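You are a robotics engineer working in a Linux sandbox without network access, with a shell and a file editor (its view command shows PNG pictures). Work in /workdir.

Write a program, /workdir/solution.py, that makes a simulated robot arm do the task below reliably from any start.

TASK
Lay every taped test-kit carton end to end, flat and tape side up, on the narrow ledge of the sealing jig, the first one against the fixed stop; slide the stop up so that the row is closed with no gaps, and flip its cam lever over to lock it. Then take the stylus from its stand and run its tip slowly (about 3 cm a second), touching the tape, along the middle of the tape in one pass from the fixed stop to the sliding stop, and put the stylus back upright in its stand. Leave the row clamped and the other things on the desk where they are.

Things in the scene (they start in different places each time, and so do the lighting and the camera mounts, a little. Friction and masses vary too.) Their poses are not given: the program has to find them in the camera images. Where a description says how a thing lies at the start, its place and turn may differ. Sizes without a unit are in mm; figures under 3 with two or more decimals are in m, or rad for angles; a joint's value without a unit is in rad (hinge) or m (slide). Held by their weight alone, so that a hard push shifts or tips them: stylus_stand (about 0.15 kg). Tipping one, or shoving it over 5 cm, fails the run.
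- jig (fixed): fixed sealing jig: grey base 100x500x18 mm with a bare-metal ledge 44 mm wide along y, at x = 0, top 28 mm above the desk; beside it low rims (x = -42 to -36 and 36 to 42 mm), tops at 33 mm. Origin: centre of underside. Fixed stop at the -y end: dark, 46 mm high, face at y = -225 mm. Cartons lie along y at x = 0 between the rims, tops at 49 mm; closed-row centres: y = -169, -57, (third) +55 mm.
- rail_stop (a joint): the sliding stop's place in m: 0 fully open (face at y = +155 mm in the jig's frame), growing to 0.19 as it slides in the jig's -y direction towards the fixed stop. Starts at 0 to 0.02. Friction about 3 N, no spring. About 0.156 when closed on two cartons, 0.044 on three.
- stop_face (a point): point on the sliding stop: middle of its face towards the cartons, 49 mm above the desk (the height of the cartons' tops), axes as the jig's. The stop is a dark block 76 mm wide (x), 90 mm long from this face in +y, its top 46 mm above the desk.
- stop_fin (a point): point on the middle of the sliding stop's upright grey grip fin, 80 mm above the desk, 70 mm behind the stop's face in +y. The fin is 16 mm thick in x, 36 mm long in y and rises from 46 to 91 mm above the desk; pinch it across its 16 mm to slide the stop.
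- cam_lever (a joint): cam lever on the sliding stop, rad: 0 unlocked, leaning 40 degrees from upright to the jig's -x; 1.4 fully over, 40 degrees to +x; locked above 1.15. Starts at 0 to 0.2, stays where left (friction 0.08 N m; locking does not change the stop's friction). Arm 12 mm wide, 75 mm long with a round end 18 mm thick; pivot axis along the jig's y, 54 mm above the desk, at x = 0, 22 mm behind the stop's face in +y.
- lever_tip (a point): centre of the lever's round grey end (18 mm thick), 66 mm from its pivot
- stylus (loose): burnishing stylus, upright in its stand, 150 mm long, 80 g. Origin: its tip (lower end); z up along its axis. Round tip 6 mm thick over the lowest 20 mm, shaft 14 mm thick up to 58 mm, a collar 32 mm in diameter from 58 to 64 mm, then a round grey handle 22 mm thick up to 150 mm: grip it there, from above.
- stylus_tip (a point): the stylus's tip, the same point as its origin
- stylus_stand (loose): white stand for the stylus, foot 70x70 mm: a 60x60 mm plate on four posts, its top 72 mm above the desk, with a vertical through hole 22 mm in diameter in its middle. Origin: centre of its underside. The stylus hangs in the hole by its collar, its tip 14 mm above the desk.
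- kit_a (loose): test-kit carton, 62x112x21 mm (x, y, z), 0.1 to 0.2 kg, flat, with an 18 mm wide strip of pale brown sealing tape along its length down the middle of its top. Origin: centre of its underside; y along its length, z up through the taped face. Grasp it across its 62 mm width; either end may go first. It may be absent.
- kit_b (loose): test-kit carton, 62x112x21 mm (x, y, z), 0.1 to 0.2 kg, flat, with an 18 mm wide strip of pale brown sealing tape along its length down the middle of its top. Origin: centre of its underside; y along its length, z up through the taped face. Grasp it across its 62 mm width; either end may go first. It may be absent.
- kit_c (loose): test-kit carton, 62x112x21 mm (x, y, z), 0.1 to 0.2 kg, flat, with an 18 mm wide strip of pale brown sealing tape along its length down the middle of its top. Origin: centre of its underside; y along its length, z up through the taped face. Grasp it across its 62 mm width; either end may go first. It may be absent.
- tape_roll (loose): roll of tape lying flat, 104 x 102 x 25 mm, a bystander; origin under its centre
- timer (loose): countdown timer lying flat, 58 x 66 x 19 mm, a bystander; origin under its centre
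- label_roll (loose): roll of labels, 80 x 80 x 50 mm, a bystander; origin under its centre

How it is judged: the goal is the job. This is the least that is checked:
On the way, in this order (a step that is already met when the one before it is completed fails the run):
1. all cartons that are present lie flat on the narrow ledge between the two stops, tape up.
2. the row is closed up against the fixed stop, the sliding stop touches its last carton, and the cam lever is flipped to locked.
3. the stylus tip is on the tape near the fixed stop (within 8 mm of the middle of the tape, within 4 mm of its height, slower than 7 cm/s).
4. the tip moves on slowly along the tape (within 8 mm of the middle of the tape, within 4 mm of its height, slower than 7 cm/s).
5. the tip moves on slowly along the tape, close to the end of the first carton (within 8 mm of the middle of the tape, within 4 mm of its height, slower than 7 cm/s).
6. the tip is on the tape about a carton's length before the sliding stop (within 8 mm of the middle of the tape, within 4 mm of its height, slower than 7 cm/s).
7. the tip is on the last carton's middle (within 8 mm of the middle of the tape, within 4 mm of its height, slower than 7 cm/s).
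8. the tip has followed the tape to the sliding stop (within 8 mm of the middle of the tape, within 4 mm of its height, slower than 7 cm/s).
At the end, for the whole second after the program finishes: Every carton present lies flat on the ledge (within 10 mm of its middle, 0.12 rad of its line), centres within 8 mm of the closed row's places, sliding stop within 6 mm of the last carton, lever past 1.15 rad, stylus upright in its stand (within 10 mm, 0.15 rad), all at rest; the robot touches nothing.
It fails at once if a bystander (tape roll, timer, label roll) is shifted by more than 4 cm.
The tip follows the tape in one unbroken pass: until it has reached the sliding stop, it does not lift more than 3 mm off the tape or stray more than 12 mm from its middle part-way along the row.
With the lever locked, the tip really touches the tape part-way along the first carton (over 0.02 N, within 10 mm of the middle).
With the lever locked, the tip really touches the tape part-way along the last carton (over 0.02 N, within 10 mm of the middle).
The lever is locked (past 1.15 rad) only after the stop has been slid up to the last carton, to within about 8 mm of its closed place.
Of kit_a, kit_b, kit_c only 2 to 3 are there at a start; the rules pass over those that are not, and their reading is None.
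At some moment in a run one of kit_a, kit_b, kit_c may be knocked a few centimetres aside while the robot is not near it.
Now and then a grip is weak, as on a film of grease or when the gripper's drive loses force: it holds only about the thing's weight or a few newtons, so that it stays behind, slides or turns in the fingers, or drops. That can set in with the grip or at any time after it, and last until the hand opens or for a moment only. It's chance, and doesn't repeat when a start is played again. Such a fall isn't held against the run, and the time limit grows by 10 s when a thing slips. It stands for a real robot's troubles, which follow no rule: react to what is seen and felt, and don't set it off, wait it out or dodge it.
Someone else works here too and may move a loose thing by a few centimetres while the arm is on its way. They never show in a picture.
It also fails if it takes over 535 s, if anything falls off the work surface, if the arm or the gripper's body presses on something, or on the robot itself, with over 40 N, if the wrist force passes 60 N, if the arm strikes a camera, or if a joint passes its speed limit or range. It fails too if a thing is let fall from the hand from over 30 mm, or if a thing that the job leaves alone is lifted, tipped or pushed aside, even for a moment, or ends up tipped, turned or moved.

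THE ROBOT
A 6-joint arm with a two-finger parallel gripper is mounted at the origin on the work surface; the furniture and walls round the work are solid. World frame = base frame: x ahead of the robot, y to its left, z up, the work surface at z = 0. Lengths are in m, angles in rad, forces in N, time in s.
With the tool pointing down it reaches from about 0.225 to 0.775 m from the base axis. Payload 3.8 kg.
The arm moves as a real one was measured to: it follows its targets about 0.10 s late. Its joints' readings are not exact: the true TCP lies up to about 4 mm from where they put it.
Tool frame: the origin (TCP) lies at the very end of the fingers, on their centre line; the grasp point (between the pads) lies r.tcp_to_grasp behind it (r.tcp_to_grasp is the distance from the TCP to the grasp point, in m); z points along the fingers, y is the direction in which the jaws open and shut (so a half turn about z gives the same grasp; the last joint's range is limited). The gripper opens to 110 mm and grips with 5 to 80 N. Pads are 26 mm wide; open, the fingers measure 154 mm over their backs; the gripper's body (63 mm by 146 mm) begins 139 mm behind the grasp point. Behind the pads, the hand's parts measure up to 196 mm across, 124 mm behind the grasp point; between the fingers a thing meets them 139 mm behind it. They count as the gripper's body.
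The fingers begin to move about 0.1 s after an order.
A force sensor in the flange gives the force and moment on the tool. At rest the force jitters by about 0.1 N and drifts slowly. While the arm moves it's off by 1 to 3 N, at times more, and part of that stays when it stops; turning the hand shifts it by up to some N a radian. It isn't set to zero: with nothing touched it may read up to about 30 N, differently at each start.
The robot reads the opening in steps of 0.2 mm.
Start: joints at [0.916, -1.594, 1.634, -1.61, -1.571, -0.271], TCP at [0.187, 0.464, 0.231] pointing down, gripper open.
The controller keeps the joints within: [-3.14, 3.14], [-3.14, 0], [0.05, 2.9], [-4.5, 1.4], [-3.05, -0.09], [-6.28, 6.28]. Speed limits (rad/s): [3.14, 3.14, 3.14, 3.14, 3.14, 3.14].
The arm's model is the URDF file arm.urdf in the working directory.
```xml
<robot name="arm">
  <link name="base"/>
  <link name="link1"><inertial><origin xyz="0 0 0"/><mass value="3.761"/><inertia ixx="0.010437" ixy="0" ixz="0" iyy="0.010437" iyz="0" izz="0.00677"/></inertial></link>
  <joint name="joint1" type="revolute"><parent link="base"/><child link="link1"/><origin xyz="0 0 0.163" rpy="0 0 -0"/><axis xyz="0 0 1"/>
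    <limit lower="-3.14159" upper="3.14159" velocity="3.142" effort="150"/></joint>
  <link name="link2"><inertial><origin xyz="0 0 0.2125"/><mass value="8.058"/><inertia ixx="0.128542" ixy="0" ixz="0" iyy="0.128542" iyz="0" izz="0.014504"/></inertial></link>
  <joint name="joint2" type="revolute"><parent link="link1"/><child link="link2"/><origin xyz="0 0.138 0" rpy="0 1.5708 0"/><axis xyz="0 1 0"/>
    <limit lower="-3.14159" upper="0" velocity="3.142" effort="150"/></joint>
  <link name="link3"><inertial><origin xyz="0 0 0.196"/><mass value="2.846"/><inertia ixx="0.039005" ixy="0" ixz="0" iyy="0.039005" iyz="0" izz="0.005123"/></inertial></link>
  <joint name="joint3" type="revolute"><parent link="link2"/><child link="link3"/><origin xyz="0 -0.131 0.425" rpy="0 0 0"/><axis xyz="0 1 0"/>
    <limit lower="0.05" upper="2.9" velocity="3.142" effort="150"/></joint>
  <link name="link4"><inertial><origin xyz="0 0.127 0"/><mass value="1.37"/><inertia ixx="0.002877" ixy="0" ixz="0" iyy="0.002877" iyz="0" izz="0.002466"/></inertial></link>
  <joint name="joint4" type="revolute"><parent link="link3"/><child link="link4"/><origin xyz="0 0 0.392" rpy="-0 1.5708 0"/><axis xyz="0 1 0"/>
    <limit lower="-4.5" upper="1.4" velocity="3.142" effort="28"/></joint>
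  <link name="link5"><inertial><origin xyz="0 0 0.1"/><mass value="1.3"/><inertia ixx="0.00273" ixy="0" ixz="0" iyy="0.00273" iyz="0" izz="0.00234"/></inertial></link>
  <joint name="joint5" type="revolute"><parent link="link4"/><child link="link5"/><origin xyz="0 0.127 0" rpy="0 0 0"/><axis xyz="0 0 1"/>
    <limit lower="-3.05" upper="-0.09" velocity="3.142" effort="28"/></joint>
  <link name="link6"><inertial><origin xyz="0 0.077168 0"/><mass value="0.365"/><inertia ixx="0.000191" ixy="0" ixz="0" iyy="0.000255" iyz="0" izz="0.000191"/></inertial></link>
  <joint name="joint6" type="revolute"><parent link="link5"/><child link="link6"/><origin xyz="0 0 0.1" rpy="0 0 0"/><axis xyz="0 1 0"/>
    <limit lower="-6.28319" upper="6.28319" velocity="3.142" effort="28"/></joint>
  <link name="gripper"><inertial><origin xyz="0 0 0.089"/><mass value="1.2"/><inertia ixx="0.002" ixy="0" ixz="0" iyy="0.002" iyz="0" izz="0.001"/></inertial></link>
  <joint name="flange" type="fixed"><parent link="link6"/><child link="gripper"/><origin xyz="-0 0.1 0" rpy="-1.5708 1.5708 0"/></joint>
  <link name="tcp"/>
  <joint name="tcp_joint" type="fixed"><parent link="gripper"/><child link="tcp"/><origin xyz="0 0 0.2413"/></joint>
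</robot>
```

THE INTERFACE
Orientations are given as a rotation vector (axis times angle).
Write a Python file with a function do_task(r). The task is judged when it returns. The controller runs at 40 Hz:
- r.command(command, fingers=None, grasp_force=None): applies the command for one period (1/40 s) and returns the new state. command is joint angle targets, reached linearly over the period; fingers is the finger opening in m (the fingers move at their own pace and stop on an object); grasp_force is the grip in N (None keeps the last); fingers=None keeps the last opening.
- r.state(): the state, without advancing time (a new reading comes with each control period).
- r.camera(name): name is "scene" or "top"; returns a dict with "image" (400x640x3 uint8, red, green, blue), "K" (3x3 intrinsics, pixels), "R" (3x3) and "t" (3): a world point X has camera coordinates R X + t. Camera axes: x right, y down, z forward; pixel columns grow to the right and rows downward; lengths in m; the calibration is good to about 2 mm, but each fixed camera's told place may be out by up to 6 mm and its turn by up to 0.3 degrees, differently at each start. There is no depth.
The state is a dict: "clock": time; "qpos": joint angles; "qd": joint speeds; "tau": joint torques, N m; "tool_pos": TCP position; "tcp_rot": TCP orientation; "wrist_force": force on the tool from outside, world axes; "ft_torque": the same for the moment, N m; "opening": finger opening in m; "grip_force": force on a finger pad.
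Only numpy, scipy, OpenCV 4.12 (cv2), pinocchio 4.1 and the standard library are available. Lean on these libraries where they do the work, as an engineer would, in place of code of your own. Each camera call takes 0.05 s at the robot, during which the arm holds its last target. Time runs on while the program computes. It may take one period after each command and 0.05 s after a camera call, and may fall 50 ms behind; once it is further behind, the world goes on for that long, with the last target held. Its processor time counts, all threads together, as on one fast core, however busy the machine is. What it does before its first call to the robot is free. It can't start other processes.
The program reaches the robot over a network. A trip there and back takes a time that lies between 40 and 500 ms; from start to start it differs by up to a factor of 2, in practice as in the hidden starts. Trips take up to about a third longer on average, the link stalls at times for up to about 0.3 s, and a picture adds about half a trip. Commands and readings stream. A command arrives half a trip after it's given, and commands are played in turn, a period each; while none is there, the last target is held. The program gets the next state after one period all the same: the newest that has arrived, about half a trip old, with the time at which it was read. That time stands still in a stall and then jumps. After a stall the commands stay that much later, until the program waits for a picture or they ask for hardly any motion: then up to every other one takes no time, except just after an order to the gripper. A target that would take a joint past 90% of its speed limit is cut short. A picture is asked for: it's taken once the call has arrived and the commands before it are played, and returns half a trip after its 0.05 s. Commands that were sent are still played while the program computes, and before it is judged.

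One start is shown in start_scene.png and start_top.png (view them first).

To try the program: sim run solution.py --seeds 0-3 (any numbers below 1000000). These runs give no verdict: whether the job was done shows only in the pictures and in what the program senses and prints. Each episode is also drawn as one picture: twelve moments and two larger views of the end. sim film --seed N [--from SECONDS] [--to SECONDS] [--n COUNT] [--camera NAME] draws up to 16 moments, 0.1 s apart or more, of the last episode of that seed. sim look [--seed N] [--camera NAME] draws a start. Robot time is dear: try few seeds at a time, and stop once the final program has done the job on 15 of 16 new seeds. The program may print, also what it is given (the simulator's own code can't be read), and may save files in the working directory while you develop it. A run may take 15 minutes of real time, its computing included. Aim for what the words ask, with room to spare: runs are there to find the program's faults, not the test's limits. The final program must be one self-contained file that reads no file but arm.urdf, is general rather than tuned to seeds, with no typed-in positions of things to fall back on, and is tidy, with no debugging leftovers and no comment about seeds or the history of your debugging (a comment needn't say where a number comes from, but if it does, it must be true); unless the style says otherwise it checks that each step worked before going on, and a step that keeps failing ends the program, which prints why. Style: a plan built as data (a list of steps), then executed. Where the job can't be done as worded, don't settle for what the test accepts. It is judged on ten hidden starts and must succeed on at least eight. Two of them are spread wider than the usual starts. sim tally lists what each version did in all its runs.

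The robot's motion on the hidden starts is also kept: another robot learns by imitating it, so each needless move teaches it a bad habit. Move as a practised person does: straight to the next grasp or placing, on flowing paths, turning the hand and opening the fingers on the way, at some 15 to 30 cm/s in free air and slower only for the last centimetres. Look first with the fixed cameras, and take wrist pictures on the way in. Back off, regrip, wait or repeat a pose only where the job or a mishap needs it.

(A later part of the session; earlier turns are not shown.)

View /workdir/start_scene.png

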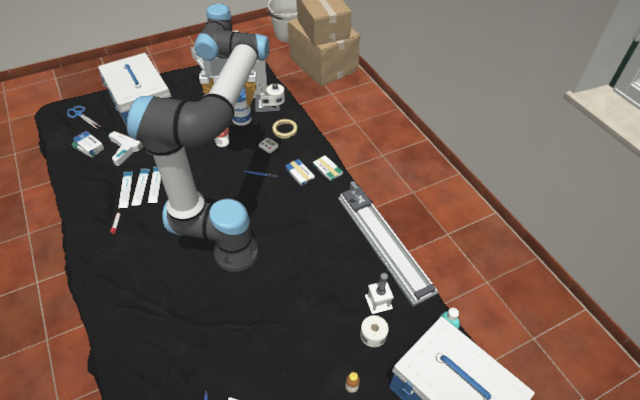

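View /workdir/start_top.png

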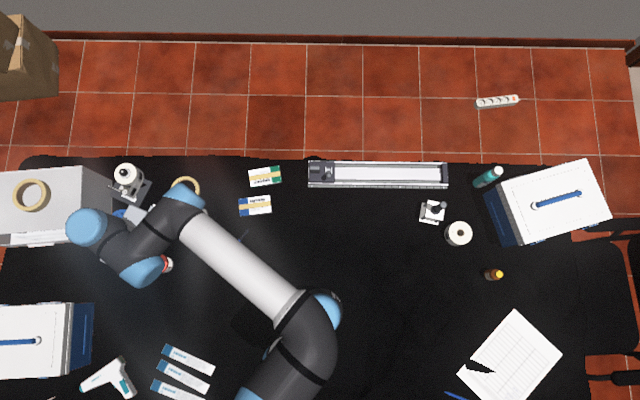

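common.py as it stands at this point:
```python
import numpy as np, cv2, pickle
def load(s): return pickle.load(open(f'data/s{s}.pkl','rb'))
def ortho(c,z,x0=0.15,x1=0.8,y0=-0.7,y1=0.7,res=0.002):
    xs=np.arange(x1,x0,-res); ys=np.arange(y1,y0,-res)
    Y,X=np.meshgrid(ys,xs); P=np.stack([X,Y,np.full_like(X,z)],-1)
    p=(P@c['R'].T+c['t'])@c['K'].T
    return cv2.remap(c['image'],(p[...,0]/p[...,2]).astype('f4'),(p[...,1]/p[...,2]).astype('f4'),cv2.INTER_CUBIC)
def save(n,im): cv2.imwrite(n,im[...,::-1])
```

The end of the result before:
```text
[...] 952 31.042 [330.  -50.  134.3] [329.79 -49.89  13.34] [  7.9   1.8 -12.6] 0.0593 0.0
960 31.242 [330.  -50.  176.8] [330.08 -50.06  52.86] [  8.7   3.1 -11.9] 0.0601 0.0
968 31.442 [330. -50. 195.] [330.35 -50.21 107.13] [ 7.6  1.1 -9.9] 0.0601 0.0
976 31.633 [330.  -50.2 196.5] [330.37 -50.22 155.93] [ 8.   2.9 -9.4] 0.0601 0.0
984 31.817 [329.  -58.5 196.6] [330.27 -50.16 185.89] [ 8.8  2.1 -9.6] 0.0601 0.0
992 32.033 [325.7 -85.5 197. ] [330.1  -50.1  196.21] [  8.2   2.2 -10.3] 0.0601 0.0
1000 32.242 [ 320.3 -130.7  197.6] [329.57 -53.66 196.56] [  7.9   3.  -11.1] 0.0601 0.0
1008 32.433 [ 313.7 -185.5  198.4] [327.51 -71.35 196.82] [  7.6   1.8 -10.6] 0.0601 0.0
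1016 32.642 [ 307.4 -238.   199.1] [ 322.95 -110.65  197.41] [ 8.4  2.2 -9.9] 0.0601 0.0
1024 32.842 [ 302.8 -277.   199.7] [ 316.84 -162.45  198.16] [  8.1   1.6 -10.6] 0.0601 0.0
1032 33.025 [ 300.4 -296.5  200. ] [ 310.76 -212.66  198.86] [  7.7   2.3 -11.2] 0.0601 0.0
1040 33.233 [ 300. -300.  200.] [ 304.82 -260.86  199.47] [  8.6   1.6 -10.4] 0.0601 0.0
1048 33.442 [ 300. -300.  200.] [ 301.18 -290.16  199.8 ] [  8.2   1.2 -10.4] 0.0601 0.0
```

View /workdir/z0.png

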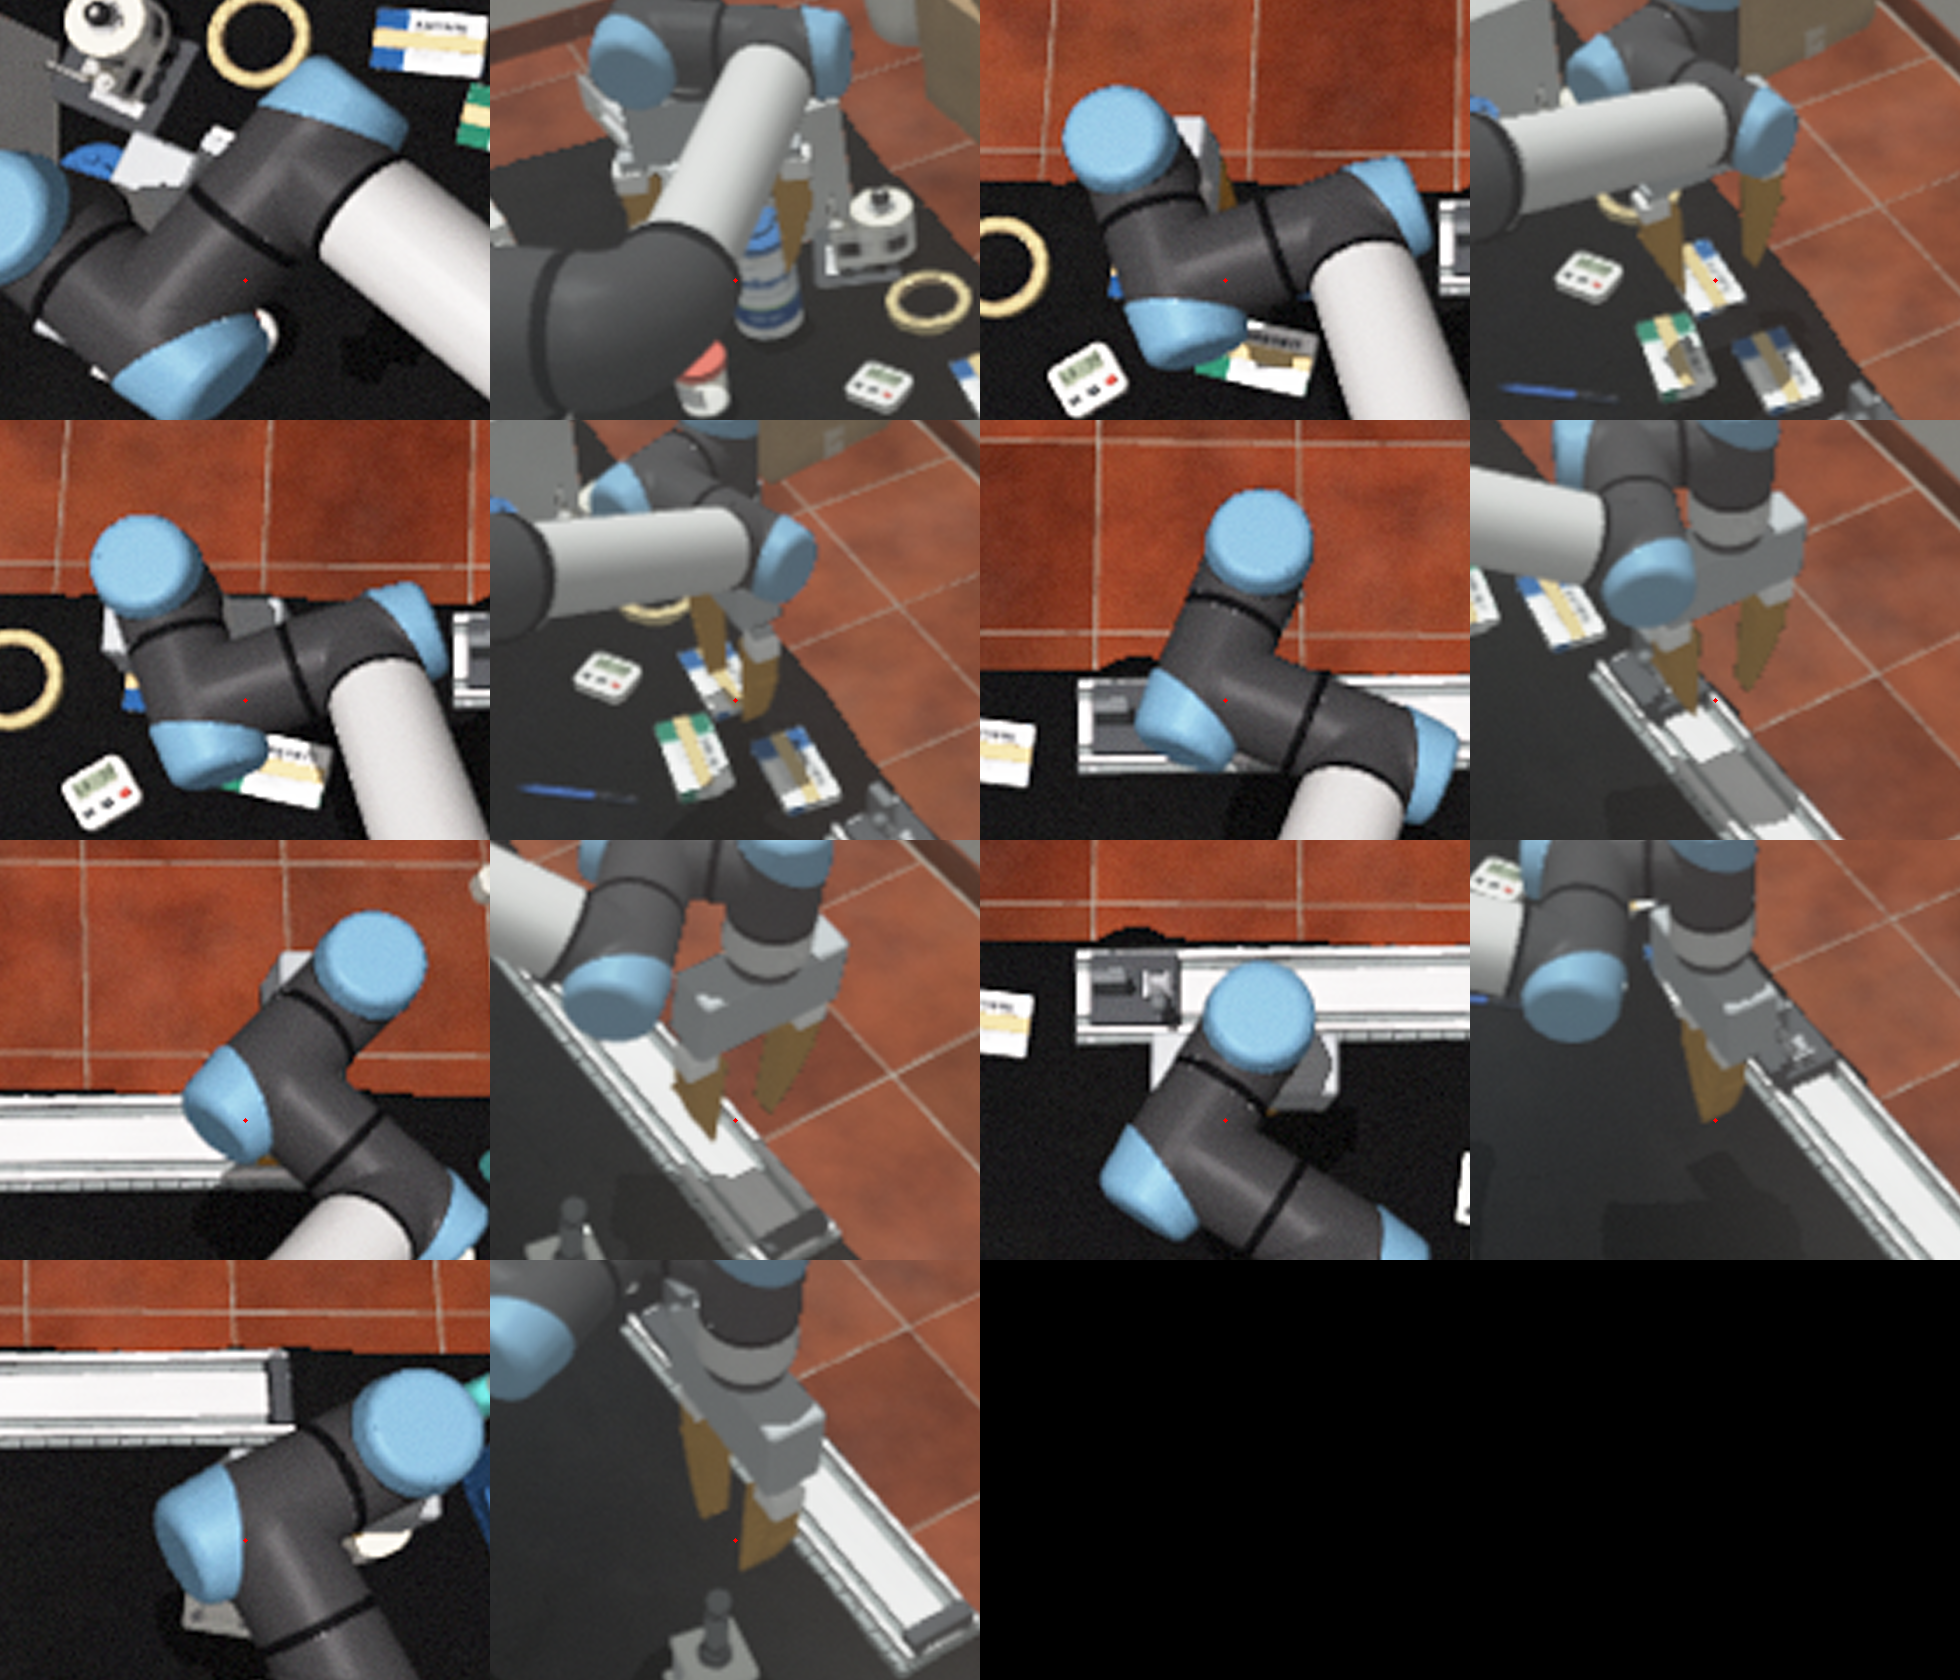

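```bash
cd /workdir; python -c "
from common import *
def crop(c,P,w=40,h=30,k=12):
    u=c['K']@(c['R']@np.array(P)+c['t']);u=(u[:2]/u[2]).astype(int)
    return cv2.resize(c['image'][u[1]-h:u[1]+h,u[0]-w:u[0]+w],None,fx=k,fy=k,interpolation=cv2.INTER_NEAREST)
d=load(14)
rows=[np.hstack([crop(d[n],P,h=24) for n in ('top','scene')]) for P in ([0.43,0.25,0.02],[0.48,0.0,0.05],[0.39,-0.32,0.07])]
save('z0.png',np.vstack(rows))
"
```

View /workdir/z0.png

View /workdir/pics/film_27_0.png

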